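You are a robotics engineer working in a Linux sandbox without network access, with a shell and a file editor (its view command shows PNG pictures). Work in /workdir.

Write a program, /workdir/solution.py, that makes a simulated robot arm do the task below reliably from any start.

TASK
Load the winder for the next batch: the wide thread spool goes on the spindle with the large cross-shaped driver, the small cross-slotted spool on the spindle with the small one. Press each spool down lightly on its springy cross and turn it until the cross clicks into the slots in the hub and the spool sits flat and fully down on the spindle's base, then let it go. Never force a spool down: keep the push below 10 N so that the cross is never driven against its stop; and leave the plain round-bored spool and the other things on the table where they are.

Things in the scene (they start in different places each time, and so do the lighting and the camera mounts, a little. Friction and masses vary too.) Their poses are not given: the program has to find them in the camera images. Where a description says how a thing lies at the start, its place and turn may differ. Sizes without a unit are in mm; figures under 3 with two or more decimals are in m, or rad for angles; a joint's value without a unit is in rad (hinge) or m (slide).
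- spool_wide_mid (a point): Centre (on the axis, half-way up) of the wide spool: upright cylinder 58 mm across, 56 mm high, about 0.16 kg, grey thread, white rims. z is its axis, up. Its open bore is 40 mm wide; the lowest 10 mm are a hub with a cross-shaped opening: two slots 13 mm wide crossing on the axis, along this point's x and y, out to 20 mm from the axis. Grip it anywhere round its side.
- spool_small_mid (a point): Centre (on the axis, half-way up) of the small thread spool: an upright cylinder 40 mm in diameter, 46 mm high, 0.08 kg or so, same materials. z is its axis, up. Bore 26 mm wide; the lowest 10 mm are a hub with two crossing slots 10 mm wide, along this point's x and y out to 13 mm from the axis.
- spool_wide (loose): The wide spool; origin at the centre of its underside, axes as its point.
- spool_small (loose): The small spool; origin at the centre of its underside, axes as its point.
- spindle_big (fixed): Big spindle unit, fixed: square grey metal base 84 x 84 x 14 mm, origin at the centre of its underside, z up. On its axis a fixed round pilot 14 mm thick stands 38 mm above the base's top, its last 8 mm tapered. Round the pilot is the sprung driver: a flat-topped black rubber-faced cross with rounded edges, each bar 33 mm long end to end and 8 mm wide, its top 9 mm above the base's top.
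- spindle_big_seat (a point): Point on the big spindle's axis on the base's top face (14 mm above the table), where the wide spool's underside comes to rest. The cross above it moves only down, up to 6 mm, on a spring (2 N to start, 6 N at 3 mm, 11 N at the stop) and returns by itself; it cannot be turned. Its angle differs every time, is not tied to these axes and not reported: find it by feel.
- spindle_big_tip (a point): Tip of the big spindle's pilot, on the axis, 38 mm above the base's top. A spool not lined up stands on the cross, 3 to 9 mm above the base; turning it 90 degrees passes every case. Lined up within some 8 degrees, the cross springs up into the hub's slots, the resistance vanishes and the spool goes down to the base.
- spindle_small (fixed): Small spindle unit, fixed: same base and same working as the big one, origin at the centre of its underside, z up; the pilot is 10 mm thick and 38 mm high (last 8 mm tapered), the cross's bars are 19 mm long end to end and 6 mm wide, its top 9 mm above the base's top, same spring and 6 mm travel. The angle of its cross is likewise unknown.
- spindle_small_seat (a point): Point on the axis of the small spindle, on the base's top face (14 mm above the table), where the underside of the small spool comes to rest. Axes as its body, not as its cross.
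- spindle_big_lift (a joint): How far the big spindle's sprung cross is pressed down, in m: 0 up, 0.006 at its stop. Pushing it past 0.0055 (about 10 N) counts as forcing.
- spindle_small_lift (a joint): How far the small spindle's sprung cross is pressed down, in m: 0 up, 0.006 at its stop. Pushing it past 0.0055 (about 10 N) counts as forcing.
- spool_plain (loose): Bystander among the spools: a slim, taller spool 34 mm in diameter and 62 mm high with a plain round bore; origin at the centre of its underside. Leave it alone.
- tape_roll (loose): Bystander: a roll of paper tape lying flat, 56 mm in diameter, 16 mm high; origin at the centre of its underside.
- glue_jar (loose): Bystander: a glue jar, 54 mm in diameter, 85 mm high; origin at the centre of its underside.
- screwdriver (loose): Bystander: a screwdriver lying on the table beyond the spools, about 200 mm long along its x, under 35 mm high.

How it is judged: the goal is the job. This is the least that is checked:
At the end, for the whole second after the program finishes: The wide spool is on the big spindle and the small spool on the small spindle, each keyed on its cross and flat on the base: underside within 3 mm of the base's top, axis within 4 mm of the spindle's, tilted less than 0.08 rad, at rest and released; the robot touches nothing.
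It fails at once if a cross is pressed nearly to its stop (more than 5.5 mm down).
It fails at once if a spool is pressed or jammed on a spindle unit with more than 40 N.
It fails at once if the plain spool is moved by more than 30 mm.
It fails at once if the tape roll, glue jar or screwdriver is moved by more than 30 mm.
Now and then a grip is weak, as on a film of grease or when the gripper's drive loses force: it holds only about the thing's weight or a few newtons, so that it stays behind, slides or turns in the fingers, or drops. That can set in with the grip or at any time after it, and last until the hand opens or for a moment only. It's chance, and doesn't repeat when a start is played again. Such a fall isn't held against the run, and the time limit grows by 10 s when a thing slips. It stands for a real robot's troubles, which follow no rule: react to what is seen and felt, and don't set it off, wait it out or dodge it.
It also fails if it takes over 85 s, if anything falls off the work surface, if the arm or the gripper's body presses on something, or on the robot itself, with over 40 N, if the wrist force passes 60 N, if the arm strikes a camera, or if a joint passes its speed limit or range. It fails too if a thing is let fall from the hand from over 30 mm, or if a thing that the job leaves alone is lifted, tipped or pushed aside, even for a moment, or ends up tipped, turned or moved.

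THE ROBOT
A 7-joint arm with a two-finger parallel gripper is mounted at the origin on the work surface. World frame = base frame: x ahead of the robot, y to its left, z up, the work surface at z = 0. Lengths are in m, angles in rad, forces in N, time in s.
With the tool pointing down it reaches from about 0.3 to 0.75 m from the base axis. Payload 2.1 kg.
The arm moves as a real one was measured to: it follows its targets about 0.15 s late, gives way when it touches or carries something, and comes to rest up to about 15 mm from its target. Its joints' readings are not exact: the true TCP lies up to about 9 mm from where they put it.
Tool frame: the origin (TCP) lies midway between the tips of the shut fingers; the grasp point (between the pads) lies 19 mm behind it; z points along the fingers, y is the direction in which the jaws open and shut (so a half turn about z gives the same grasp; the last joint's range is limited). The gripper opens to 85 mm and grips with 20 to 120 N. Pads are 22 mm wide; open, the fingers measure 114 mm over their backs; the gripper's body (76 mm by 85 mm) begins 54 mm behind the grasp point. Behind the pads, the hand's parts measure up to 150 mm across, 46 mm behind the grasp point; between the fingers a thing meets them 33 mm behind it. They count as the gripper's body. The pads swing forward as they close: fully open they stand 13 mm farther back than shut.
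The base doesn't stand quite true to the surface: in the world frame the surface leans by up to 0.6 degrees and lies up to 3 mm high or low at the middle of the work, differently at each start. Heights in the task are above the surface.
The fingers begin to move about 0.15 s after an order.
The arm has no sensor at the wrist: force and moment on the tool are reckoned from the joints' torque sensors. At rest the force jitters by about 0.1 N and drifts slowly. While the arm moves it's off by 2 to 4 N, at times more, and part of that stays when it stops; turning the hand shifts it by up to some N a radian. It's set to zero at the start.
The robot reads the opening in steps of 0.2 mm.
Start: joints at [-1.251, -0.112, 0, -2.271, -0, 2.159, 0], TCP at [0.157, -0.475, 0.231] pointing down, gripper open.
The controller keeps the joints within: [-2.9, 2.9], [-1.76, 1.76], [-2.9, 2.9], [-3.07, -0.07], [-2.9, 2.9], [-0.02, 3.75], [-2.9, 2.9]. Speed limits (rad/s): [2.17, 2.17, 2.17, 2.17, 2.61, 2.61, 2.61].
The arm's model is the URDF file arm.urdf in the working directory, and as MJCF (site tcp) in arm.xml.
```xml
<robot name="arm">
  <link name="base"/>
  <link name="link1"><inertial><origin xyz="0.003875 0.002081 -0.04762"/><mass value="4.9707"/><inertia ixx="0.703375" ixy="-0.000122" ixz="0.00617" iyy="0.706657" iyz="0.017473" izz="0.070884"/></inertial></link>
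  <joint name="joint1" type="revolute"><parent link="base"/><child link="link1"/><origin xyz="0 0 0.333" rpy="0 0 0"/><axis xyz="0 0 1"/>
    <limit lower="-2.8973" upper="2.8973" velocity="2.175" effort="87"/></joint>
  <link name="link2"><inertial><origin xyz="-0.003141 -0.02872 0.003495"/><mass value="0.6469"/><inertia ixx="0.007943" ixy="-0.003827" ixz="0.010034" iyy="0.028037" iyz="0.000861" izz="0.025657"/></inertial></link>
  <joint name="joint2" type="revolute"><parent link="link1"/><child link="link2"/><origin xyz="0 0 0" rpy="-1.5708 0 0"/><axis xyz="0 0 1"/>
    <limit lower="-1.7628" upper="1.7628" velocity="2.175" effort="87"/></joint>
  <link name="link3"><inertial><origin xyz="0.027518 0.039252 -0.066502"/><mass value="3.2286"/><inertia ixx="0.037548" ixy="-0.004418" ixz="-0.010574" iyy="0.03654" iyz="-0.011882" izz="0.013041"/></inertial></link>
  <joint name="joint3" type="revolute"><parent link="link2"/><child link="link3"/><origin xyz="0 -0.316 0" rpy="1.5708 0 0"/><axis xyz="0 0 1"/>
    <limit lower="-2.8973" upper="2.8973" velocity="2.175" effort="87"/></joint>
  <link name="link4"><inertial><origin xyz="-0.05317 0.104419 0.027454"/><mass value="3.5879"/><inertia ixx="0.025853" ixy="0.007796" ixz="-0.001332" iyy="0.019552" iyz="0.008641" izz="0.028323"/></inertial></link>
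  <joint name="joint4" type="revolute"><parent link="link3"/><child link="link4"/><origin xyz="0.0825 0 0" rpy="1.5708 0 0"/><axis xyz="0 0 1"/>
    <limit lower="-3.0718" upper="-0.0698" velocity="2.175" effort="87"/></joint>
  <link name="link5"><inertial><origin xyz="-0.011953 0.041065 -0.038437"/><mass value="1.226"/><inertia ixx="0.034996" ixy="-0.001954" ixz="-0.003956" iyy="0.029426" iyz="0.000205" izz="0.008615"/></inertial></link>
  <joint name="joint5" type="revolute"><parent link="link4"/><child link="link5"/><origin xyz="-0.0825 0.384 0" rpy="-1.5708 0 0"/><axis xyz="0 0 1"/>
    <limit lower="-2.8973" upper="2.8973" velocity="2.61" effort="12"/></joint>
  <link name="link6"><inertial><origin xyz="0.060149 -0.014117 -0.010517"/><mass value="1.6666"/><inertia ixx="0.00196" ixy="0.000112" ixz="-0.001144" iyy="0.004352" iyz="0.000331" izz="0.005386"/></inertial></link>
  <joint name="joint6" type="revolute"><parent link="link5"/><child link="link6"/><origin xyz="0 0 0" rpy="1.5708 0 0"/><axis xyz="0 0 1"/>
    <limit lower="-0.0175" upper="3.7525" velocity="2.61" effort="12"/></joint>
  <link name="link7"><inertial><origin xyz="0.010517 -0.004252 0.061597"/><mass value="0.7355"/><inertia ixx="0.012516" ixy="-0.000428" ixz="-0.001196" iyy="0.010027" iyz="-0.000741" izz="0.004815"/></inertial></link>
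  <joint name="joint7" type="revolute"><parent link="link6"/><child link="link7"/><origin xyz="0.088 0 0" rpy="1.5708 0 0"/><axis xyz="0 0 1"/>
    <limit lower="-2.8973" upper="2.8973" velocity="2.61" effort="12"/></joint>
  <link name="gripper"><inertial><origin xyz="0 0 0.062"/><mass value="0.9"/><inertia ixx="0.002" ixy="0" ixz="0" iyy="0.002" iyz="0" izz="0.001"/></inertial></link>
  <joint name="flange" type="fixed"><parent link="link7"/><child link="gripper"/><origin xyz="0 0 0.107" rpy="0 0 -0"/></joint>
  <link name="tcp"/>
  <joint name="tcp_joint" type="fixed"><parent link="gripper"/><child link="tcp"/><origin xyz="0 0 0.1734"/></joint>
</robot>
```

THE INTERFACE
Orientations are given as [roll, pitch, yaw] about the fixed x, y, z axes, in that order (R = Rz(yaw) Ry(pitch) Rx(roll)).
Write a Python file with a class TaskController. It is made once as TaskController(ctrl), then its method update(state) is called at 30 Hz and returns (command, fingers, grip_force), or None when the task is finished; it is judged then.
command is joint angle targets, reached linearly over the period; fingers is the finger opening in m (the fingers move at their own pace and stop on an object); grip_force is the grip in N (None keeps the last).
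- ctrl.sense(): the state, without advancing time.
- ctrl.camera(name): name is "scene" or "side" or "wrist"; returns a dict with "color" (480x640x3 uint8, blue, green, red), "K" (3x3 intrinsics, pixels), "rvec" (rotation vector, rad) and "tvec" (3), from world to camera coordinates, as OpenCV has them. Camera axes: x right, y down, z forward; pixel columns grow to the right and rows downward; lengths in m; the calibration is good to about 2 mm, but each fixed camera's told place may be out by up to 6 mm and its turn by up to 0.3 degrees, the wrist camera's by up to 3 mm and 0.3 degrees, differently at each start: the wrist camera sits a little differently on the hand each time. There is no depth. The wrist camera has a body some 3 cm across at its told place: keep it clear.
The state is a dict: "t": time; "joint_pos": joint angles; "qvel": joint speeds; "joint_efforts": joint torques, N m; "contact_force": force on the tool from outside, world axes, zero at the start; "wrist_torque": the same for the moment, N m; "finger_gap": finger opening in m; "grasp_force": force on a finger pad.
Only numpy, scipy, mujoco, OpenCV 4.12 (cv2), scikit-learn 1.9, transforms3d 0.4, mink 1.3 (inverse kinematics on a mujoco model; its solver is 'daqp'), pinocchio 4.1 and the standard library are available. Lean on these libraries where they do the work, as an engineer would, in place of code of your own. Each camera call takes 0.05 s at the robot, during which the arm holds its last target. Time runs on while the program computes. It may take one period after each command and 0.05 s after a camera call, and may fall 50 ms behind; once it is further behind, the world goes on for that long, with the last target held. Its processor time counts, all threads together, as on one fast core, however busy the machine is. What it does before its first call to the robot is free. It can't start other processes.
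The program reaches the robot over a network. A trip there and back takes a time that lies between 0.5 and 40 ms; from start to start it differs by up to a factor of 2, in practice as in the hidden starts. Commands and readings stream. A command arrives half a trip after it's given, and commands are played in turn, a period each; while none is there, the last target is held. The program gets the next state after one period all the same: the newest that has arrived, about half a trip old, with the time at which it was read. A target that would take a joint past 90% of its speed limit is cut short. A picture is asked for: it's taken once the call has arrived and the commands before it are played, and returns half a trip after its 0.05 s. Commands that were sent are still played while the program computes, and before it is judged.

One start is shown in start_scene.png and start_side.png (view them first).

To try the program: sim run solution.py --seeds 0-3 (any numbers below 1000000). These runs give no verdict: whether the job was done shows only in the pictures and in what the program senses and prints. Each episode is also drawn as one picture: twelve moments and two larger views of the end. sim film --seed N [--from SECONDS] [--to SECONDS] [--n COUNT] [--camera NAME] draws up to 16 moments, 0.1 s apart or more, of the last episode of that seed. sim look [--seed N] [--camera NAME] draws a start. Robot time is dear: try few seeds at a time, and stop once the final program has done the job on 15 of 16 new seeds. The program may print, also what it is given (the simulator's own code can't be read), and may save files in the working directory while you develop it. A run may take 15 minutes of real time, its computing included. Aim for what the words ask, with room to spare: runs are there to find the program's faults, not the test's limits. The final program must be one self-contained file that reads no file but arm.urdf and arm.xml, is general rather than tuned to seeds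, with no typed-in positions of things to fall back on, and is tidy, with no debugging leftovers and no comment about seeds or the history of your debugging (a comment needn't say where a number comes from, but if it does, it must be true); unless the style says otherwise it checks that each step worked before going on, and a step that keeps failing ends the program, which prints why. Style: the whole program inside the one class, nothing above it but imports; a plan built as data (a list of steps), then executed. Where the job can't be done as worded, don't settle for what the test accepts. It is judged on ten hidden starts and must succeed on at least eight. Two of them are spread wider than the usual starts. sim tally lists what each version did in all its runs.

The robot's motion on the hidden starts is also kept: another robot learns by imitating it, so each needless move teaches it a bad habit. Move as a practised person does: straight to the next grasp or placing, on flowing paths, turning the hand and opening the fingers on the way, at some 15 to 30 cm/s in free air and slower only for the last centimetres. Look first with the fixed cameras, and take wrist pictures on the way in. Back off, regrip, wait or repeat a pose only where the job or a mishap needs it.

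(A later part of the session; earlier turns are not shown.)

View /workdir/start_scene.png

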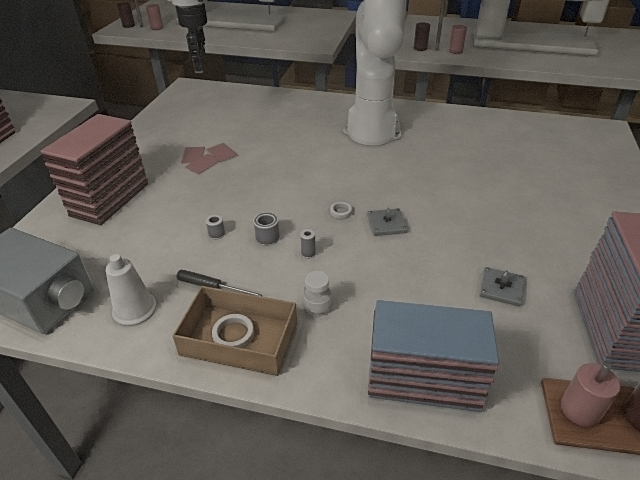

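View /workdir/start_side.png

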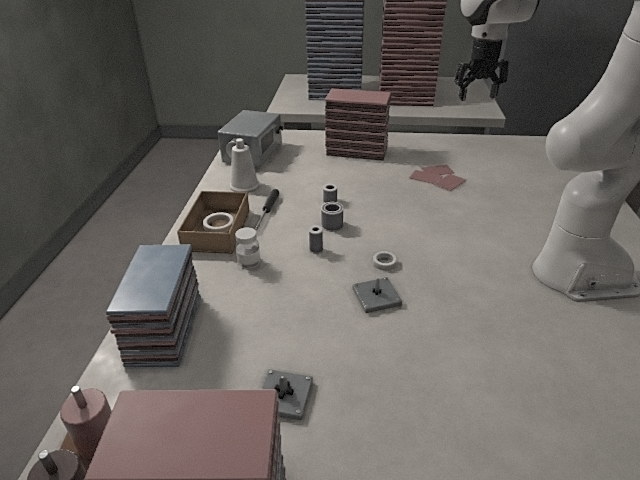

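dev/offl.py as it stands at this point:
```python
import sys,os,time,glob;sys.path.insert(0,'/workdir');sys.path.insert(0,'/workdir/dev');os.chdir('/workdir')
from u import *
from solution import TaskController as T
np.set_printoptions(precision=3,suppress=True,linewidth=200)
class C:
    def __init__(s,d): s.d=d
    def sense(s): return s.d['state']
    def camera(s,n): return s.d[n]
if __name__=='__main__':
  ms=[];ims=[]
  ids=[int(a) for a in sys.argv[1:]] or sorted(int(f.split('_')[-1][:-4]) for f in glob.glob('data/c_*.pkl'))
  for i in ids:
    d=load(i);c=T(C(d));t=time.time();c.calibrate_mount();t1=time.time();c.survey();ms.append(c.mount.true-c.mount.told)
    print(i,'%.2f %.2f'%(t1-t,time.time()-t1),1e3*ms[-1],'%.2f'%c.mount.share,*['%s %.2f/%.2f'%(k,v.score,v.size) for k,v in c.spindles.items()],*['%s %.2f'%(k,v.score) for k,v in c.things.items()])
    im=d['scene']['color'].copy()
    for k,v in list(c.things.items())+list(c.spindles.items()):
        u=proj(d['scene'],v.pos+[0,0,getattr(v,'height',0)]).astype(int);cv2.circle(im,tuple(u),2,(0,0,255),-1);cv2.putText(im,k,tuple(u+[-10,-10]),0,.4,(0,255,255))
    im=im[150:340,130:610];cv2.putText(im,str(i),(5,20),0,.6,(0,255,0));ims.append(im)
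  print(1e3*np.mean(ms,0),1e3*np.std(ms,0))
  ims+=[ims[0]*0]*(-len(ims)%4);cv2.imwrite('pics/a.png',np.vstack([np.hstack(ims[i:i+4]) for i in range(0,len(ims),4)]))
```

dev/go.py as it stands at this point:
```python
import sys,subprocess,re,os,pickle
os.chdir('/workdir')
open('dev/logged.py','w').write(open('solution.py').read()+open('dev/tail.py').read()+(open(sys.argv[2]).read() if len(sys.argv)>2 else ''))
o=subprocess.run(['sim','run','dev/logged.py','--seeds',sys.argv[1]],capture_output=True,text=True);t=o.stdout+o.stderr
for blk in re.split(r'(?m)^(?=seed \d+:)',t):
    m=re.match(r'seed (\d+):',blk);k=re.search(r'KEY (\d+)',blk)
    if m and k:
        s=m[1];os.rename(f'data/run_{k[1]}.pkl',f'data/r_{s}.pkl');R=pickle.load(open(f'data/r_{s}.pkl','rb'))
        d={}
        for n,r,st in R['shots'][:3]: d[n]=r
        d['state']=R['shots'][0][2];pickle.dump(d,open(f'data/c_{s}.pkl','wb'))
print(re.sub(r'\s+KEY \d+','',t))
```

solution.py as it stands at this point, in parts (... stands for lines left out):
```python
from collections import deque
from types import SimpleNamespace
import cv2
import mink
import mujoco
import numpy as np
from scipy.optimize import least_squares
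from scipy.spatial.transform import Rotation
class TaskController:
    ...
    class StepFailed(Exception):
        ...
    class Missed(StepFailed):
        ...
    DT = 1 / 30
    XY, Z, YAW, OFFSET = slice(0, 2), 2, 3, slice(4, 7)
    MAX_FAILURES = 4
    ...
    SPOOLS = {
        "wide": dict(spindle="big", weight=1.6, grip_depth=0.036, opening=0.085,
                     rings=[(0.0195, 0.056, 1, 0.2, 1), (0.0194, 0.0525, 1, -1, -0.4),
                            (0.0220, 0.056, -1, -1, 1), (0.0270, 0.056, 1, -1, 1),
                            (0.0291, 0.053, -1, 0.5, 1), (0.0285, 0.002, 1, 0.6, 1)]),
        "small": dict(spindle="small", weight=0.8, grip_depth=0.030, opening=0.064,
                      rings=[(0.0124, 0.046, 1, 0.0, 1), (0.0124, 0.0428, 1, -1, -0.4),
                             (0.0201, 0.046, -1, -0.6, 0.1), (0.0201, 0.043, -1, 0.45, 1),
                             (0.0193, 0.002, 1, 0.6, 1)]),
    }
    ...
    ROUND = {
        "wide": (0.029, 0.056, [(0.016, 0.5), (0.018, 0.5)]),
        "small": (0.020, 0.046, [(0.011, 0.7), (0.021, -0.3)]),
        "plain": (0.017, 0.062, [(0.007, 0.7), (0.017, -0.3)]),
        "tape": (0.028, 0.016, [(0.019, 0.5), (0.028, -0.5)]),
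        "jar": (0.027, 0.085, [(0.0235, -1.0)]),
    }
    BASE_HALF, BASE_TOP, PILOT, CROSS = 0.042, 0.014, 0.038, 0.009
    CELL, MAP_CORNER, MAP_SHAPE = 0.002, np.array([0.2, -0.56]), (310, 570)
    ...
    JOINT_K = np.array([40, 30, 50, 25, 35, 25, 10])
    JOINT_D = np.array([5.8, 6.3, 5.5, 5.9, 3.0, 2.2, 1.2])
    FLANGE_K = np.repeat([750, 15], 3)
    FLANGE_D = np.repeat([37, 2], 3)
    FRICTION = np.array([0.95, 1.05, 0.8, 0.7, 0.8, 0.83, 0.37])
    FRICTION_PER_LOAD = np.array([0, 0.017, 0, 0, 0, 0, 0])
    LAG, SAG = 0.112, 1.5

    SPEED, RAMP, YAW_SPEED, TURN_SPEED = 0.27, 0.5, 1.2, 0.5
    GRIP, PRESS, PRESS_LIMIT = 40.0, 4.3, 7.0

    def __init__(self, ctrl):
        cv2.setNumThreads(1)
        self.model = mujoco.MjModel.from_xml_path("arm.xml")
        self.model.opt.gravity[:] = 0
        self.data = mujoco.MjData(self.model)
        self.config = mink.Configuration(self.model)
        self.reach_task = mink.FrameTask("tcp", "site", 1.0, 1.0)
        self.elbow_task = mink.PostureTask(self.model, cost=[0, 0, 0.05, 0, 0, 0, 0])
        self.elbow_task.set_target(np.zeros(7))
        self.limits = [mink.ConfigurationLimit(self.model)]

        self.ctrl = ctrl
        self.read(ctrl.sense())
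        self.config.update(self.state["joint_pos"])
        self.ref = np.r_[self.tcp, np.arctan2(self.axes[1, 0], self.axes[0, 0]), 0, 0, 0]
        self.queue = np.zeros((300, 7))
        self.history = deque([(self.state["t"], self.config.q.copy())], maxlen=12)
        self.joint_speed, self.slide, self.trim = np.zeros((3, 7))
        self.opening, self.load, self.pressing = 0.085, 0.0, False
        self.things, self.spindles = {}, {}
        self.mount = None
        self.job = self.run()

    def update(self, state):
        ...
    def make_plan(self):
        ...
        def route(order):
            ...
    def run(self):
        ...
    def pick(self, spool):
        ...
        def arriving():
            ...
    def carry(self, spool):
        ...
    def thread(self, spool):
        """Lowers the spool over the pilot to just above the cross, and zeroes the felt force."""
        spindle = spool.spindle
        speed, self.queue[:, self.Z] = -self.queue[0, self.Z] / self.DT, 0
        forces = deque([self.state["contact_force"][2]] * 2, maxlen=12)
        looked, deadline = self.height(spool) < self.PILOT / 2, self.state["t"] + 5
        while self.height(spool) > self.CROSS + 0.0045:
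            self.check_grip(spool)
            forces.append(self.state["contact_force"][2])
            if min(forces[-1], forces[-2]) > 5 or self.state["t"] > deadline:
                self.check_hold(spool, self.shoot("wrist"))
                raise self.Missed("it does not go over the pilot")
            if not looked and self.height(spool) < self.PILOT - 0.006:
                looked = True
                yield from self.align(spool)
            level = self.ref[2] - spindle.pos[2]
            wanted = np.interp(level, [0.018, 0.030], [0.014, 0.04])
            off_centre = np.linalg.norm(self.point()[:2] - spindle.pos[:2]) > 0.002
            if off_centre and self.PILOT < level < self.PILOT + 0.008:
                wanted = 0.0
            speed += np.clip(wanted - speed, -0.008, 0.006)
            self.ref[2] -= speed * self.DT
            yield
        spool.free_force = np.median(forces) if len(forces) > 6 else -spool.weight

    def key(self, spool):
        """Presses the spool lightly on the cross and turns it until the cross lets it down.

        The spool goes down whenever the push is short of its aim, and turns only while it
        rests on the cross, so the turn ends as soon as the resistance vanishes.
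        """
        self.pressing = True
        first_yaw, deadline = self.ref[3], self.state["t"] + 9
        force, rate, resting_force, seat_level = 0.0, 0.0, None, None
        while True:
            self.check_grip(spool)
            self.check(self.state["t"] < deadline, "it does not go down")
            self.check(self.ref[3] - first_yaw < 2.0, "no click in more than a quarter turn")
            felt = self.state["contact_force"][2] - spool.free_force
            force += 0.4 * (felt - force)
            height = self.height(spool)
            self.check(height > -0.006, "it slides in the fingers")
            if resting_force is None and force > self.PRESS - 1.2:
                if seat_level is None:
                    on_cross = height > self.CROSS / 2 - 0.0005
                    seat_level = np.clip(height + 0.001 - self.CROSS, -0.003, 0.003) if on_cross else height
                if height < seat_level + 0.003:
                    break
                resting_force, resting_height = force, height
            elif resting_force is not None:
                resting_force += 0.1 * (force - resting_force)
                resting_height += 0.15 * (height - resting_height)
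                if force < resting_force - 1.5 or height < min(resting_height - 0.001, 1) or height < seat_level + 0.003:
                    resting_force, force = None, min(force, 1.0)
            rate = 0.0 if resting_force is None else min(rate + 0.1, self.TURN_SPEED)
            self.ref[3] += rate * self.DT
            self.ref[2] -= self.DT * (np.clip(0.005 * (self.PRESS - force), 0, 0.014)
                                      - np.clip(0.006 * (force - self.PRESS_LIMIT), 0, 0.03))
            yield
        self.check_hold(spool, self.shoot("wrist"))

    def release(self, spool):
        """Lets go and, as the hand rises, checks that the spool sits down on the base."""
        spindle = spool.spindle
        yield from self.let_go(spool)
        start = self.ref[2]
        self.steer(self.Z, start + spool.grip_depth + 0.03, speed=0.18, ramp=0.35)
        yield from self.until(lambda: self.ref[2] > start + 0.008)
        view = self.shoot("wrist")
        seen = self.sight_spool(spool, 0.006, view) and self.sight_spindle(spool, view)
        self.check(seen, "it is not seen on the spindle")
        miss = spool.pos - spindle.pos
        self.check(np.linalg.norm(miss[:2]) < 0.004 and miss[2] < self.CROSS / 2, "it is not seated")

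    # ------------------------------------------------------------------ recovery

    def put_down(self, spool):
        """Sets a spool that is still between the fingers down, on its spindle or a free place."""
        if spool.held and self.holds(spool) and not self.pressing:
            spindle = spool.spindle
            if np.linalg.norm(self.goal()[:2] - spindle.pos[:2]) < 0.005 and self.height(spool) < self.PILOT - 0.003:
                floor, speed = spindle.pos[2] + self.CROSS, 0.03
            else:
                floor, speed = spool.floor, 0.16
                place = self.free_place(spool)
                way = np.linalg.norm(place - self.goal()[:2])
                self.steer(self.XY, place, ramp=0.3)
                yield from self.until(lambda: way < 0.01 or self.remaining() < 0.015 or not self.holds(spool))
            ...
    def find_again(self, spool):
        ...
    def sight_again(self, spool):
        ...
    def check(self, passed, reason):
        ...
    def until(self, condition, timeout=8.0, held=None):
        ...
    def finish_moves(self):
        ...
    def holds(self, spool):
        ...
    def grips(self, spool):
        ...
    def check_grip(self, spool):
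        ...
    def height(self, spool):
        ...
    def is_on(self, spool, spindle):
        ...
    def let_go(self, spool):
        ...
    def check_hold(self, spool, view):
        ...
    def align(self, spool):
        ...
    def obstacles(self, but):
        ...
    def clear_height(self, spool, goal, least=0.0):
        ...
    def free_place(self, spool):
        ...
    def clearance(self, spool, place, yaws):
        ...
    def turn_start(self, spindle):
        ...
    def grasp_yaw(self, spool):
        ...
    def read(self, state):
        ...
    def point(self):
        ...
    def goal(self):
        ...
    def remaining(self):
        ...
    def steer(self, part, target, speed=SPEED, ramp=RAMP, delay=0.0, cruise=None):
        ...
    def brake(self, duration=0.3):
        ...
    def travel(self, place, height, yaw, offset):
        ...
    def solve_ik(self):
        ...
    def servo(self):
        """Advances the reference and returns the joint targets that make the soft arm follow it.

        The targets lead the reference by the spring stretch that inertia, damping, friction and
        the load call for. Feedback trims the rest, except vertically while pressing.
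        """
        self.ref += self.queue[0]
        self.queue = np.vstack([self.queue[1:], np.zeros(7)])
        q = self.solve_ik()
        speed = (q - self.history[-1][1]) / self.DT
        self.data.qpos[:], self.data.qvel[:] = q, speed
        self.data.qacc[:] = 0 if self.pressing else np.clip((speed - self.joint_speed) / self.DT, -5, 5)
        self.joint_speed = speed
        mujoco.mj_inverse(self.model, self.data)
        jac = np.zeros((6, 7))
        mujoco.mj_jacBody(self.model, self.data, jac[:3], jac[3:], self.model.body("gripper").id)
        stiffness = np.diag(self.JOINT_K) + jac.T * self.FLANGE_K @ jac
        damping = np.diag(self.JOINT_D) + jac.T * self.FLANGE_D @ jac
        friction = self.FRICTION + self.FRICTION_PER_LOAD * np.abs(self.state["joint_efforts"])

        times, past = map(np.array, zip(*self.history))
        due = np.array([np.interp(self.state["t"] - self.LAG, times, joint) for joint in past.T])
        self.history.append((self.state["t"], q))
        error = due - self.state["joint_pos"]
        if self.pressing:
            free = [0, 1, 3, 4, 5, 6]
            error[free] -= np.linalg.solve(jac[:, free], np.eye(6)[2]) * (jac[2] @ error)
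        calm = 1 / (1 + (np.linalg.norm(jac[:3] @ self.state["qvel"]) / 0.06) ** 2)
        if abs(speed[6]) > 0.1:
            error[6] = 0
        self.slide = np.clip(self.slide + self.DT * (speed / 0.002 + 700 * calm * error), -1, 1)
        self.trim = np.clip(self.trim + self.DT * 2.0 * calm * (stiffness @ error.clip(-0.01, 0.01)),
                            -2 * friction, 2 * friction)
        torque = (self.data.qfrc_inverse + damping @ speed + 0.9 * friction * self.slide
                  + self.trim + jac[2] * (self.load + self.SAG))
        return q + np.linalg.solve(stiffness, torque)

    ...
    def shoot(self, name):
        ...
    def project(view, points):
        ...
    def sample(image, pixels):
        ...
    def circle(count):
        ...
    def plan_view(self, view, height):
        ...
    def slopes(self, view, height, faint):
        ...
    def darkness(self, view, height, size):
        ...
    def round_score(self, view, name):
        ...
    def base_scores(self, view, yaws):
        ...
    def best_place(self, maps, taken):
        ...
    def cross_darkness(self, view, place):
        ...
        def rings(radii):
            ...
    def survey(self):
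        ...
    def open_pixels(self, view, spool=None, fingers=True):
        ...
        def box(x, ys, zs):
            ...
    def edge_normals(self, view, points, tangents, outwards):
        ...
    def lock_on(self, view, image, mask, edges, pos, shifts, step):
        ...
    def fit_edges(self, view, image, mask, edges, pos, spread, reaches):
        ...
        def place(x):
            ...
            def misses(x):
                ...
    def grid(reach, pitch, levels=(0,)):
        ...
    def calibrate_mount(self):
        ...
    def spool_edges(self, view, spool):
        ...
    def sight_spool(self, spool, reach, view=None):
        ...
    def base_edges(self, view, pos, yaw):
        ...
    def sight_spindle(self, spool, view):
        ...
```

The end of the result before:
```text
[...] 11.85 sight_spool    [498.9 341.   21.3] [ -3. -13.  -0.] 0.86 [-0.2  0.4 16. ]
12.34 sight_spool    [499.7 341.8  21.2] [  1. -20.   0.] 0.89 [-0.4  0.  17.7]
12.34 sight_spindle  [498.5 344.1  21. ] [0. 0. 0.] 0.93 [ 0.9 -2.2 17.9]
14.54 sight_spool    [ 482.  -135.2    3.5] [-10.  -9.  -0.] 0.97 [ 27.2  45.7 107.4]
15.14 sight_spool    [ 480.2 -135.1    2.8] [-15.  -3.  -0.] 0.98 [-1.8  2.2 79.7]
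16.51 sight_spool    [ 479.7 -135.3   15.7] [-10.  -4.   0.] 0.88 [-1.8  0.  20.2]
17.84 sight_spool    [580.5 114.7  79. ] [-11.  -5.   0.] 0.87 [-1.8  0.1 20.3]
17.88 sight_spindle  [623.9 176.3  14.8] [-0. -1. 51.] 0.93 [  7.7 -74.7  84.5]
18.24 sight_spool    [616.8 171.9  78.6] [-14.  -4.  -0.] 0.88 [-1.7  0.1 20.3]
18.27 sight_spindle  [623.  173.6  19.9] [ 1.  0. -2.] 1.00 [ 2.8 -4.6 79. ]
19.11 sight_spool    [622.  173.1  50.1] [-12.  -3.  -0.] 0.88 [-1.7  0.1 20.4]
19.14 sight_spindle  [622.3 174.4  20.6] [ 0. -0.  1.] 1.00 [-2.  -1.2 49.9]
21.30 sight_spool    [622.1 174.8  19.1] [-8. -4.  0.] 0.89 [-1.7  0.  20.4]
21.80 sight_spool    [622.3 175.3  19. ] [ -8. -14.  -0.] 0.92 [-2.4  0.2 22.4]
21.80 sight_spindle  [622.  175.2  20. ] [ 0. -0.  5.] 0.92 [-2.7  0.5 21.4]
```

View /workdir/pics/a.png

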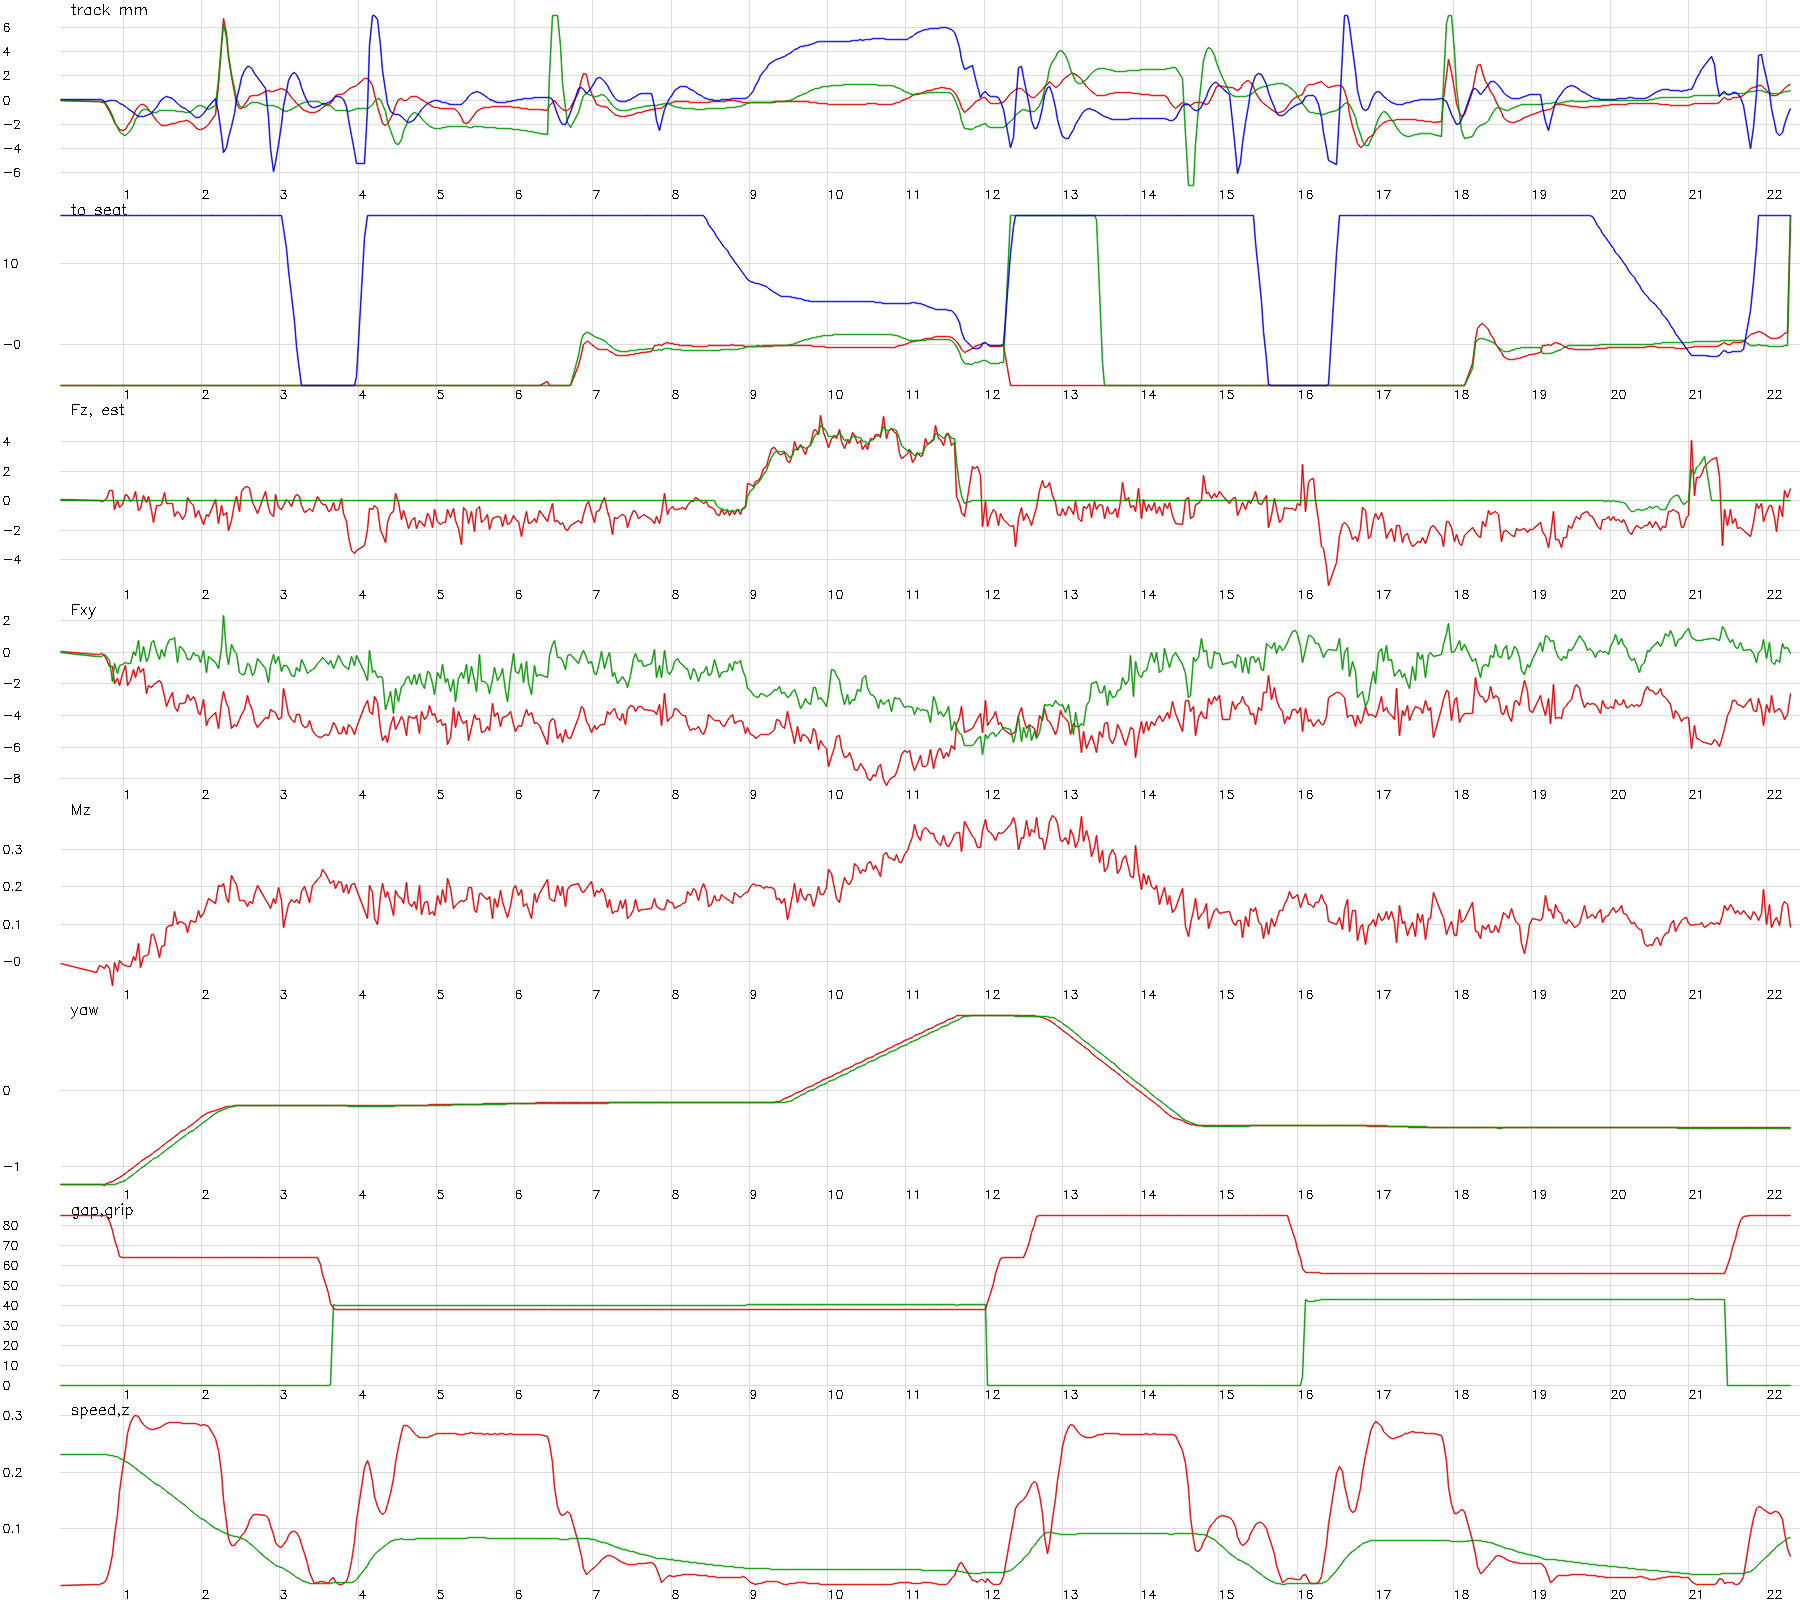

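```bash
cd /workdir; cat > dev/ed.py <<'E'
s=open('/workdir/solution.py').read()
def between(a,b,new):
    global s
    i=s.index(a);j=s.index(b,i);s=s[:i]+new+s[j:]
def rep(a,b):
    global s
    assert a in s,a
    s=s.replace(a,b)
def save(): open('/workdir/solution.py','w').write(s)
E
python - <<'E'
exec(open('dev/ed.py').read())
between('    def key(self','    def release','''    def key(self, spool):
        """Presses the spool lightly on the cross and turns it until the cross lets it down."""
        self.pressing, last_yaw = True, self.ref[3] + 2.0
        yield from self.press(spool)
        seat = self.height(spool)
        if seat > self.CROSS / 2 - 0.001:
            seat = np.clip(seat + 0.0012 - self.CROSS, -0.003, 0.003)
        for _ in range(8):
            if self.height(spool) < seat + 0.003:
                self.check_hold(spool, self.shoot("wrist"))
                return
            yield from self.turn(spool, seat, last_yaw)
            yield from self.press(spool, seat)
        raise self.StepFailed("it clicks but does not go down")

    def press(self, spool, seat=None):
        """Goes down until the spool bears lightly; the deeper a cross could be, the sooner."""
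        force, deadline = 0.0, self.state["t"] + 3
        while True:
            self.check_grip(spool)
            self.check(self.state["t"] < deadline and self.height(spool) > -0.005, "it meets no firm support")
            force += 0.4 * (self.state["contact_force"][2] - spool.free_force - force)
            deep = seat is not None and 0.003 < self.height(spool) - seat < 0.0055
            if force > self.PRESS - deep:
                return
            self.ref[2] -= self.DT * np.interp(force, [1.5, self.PRESS], [0.014, 0.006])
            yield

    def turn(self, spool, seat, last_yaw):
        """Turns the spool on the cross until the push vanishes, it sinks, or it resists the turn.

        The felt force drifts as the hand turns, so only sudden changes count, and the depth
        of the press is kept by position.
        """
        def feel():
            return np.array([self.state["contact_force"][2], self.state["wrist_torque"][2], self.height(spool)])

        recent = feel()
        usual = np.r_[spool.free_force + self.PRESS, recent[1:]]
        rate = 0.0
        while True:
            self.check_grip(spool)
            self.check(self.ref[3] < last_yaw, "no click in more than a quarter turn")
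            recent += 0.6 * (feel() - recent)
            unloaded, blocked, sunk = usual - recent > [1.6, 0.12, 0.0013]
            if unloaded or blocked or sunk or recent[2] < seat + 0.003:
                break
            usual += 0.1 * (recent - usual)
            rate = min(rate + 0.1, self.TURN_SPEED)
            self.ref[3] += rate * self.DT
            self.ref[2] += self.DT * np.clip(6 * (seat + self.CROSS - 0.0028 - recent[2]), 0, 0.01)
            yield
        if blocked:
            self.ref[3] = np.arctan2(self.axes[1, 0], self.axes[0, 0]) - 0.02
        spool.free_force = np.clip(usual[0] - self.PRESS - 0.5, spool.free_force - 3, spool.free_force + 3)
        self.dbg = (unloaded, blocked, sunk)

''')
rep("GRIP, PRESS, PRESS_LIMIT = 40.0, 4.3, 7.0","GRIP, PRESS = 40.0, 3.4")
rep('''        self.trim = np.clip(self.trim + self.DT * 2.0 * calm * (stiffness @ error.clip(-0.01, 0.01)),
                            -2 * friction, 2 * friction)
''','''        if not self.pressing:
            self.trim += self.DT * 2.0 * calm * (stiffness @ error.clip(-0.01, 0.01))
            self.trim = np.clip(self.trim, -2 * friction, 2 * friction)
''')
rep("maxlen=12)\n        looked","maxlen=9)\n        looked")
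rep("        self.dbg = (unloaded, blocked, sunk)\n","")
save()
t=open('dev/tail.py').read().replace("loc=loc,","loc=loc,sub=names[-1] if names else '',trim=s.trim.copy(),")
open('dev/tail.py','w').write(t)
E
cat > dev/summ.py <<'E'
from offl import *
for s in sys.argv[1:]:
    R=pickle.load(open(f'data/r_{s}.pkl','rb'));L=R['L'];i=0
    while i<len(L):
        if L[i]['step']!='key': i+=1;continue
        j=i
        while j<len(L) and L[j]['step']=='key': j+=1
        K=L[i:j];h=np.array([l['point']-l['loc']['seat'] for l in K])*1e3;F=np.array([l['contact_force'][2] for l in K]);Mz=np.array([l['wrist_torque'][2] for l in K]);tu=np.array([l['sub']=='turn' for l in K])
        f0=np.median([l['contact_force'][2] for l in L[i-5:i+2]]);hs=(L[min(j+2,len(L)-1)]['point'][2]-K[-1]['loc']['seat'][2])*1e3
        k=np.argmax(np.convolve(F-f0>1.3,np.ones(3),'valid')==3) if len(F)>3 else 0
        fs=[f for f in R['F'] if f['t']>K[-1]['t']+.2][:2];miss=(fs[0]['pos']-fs[1]['pos'])*1e3 if len(fs)==2 else None
        dy=K[-1]['ref'][3]-K[0]['ref'][3];sh=(fs[1]['pos']-K[0]['loc']['seat'])*1e3 if len(fs)==2 else np.zeros(3)
        hp=Mz-np.convolve(np.r_[[Mz[0]]*8,Mz],np.ones(8)/8,'valid')[:len(Mz)]
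        print(s,'%-5s t%.1f'%(K[0]['loc']['name'],K[0]['t']),'touch %.1f seat %.1f'%(h[k,2],hs),'turn h %s'%(np.round([np.median(h[tu,2]),h[tu,2].min()],1) if tu.any() else '-'),'n',int((np.diff(tu.astype(int))==1).sum()),'deg %.0f'%np.degrees(dy),'Fmax %.1f'%(F.max()-f0),'Mz %.2f'%hp.min(),'lat %.1f'%np.linalg.norm(h[:,:2],axis=1).max(),'miss',None if miss is None else miss.round(1),'shift',sh.round(1))
        i=j
E
python dev/go.py 1-6; python dev/summ.py 1 2 3 4 5 6
```

```text
seed 1: ran (22.3 s, 0.46 s of it while the program computed)
  peaks (forces smoothed over 0.04 s; joint_speed as a share of its limit): {'wrist_N': 5.77, 'joint_speed': 0.34}
  printed:
    Both spools are keyed and seated.
seed 2: ran (24.81 s, 0.45 s of it while the program computed)
  peaks (forces smoothed over 0.04 s; joint_speed as a share of its limit): {'wrist_N': 5.11, 'joint_speed': 0.36}
  printed:
    Both spools are keyed and seated.
seed 3: ran (31.37 s, 0.45 s of it while the program computed)
  peaks (forces smoothed over 0.04 s; joint_speed as a share of its limit): {'wrist_N': 7.75, 'joint_speed': 0.48}
  printed:
    release, wide spool: it is not seen on the spindle
    carry, small spool: it slid in the fingers
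    Both spools are keyed and seated.
seed 4: ran (13.77 s, 0.46 s of it while the program computed)
  peaks (forces smoothed over 0.04 s; joint_speed as a share of its limit): {'wrist_N': 27.66, 'joint_speed': 0.27}
  printed:
    carry, wide spool: the grip is fading
    carry, wide spool: it is not seen in the hand
    pick, wide spool: it is not under the wrist camera
    pick, wide spool: the hand did not get round it
    Stopped: the wide spool keeps failing
seed 5: ran (29.65 s, 0.43 s of it while the program computed)
  peaks (forces smoothed over 0.04 s; joint_speed as a share of its limit): {'wrist_N': 23.34, 'joint_speed': 0.48}
  printed:
    carry, wide spool: the grip is fading
    key, wide spool: it clicks but does not go down
    Both spools are keyed and seated.
seed 6: ran (29.16 s, 0.42 s of it while the program computed)
  peaks (forces smoothed over 0.04 s; joint_speed as a share of its limit): {'wrist_N': 6.95, 'joint_speed': 0.32}
  printed:
    release, wide spool: it is not seen on the spindle
    release, wide spool: it is not seen on the spindle
    release, wide spool: it is not seen on the spindle
    release, wide spool: it is not seen on the spindle
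    Stopped: the wide spool keeps failing
seed 1 drawn, picture: /workdir/pics/film_22_1.png
seed 2 drawn, picture: /workdir/pics/film_22_2.png
seed 3 drawn, picture: /workdir/pics/film_22_3.png
seed 4 drawn, picture: /workdir/pics/film_22_4.png
seed 5 drawn, picture: /workdir/pics/film_22_5.png
seed 6 drawn, picture: /workdir/pics/film_22_6.png
6 run

1 small t8.0 touch 9.4 seat 1.2 turn h [7.1 6.9] n 1 deg 9 Fmax 4.1 Mz -0.07 lat 1.4 miss [-0.6 -0.5  1.1] shift [ 0.5  0.2 -0.2]
1 wide  t16.8 touch 8.5 seat -0.5 turn h [6.8 6.5] n 1 deg 48 Fmax 4.7 Mz -0.08 lat 2.0 miss [-0.1  0.6  0.9] shift [ 0.5 -0.5 -1.2]
2 wide  t8.4 touch 8.6 seat 0.3 turn h [7.3 6.5] n 1 deg 60 Fmax 5.0 Mz -0.11 lat 1.9 miss [ 0.1 -1.2  0.3] shift [-0.1  0.9  0.1]
2 small t20.7 touch 9.0 seat 0.5 turn h [6.9 6.1] n 1 deg 19 Fmax 4.8 Mz -0.10 lat 1.4 miss [ 0.4 -0.6  0.5] shift [-0.6  0.9  0.2]
3 wide  t9.4 touch 7.5 seat -0.6 turn h [5.9 5.2] n 1 deg 88 Fmax 5.4 Mz -0.08 lat 2.0 miss [-0.1 -0.4 -2. ] shift [-1.2 -0.2  1.1]
3 wide  t16.7 touch 1.2 seat 0.1 turn h - n 0 deg 0 Fmax 4.5 Mz -0.00 lat 2.1 miss [-1.4 -0.5 -0.7] shift [-0.1 -0.1  0.8]
3 small t27.9 touch 0.7 seat 0.6 turn h - n 0 deg 0 Fmax 3.8 Mz -0.02 lat 0.7 miss [ 1.7 -0.3  0.3] shift [-0.4  0.7 -0.2]
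5 small t8.3 touch 1.8 seat 1.9 turn h - n 0 deg 0 Fmax 5.7 Mz -0.25 lat 0.7 miss [-0.4 -0.4  1.8] shift [-0.2  0.5 -0.3]
5 wide  t19.0 touch 7.9 seat 6.4 turn h [6.5 2.7] n 8 deg 81 Fmax 4.3 Mz -0.60 lat 2.4 miss [ 0.7 -1.3 -0.3] shift [-1.2 -0.2 -0.9]
5 wide  t27.0 touch -0.5 seat -0.7 turn h - n 0 deg 0 Fmax 2.0 Mz -0.08 lat 0.8 miss [-0.1  0.2  0. ] shift [ 0.2  0.3 -0.7]
6 small t8.9 touch 9.8 seat 1.8 turn h [7.2 5.9] n 4 deg 39 Fmax 6.6 Mz -0.30 lat 2.9 miss [0.3 0.3 2. ] shift [-0.8 -0.3 -0.4]
6 wide  t19.4 touch 0.7 seat 0.5 turn h - n 0 deg 0 Fmax 3.7 Mz -0.17 lat 1.0 miss [-1.4  0.3  0.6] shift [ 0.1  0.4 -0.1]
6 wide  t22.4 touch -1.9 seat 0.7 turn h - n 0 deg 0 Fmax 2.3 Mz -0.10 lat 1.5 miss [-1.   0.3  0.3] shift [0.1 0.5 0.1]
6 wide  t24.6 touch 0.5 seat 0.6 turn h - n 0 deg 0 Fmax 3.4 Mz -0.03 lat 1.4 miss [-0.9  0.4  0.4] shift [0.1 0.5 0.1]
6 wide  t26.7 touch -2.1 seat 0.7 turn h - n 0 deg 0 Fmax 2.9 Mz -0.07 lat 1.3 miss [-0.7  0.5  0.4] shift [ 0.1  0.5 -0. ]
```

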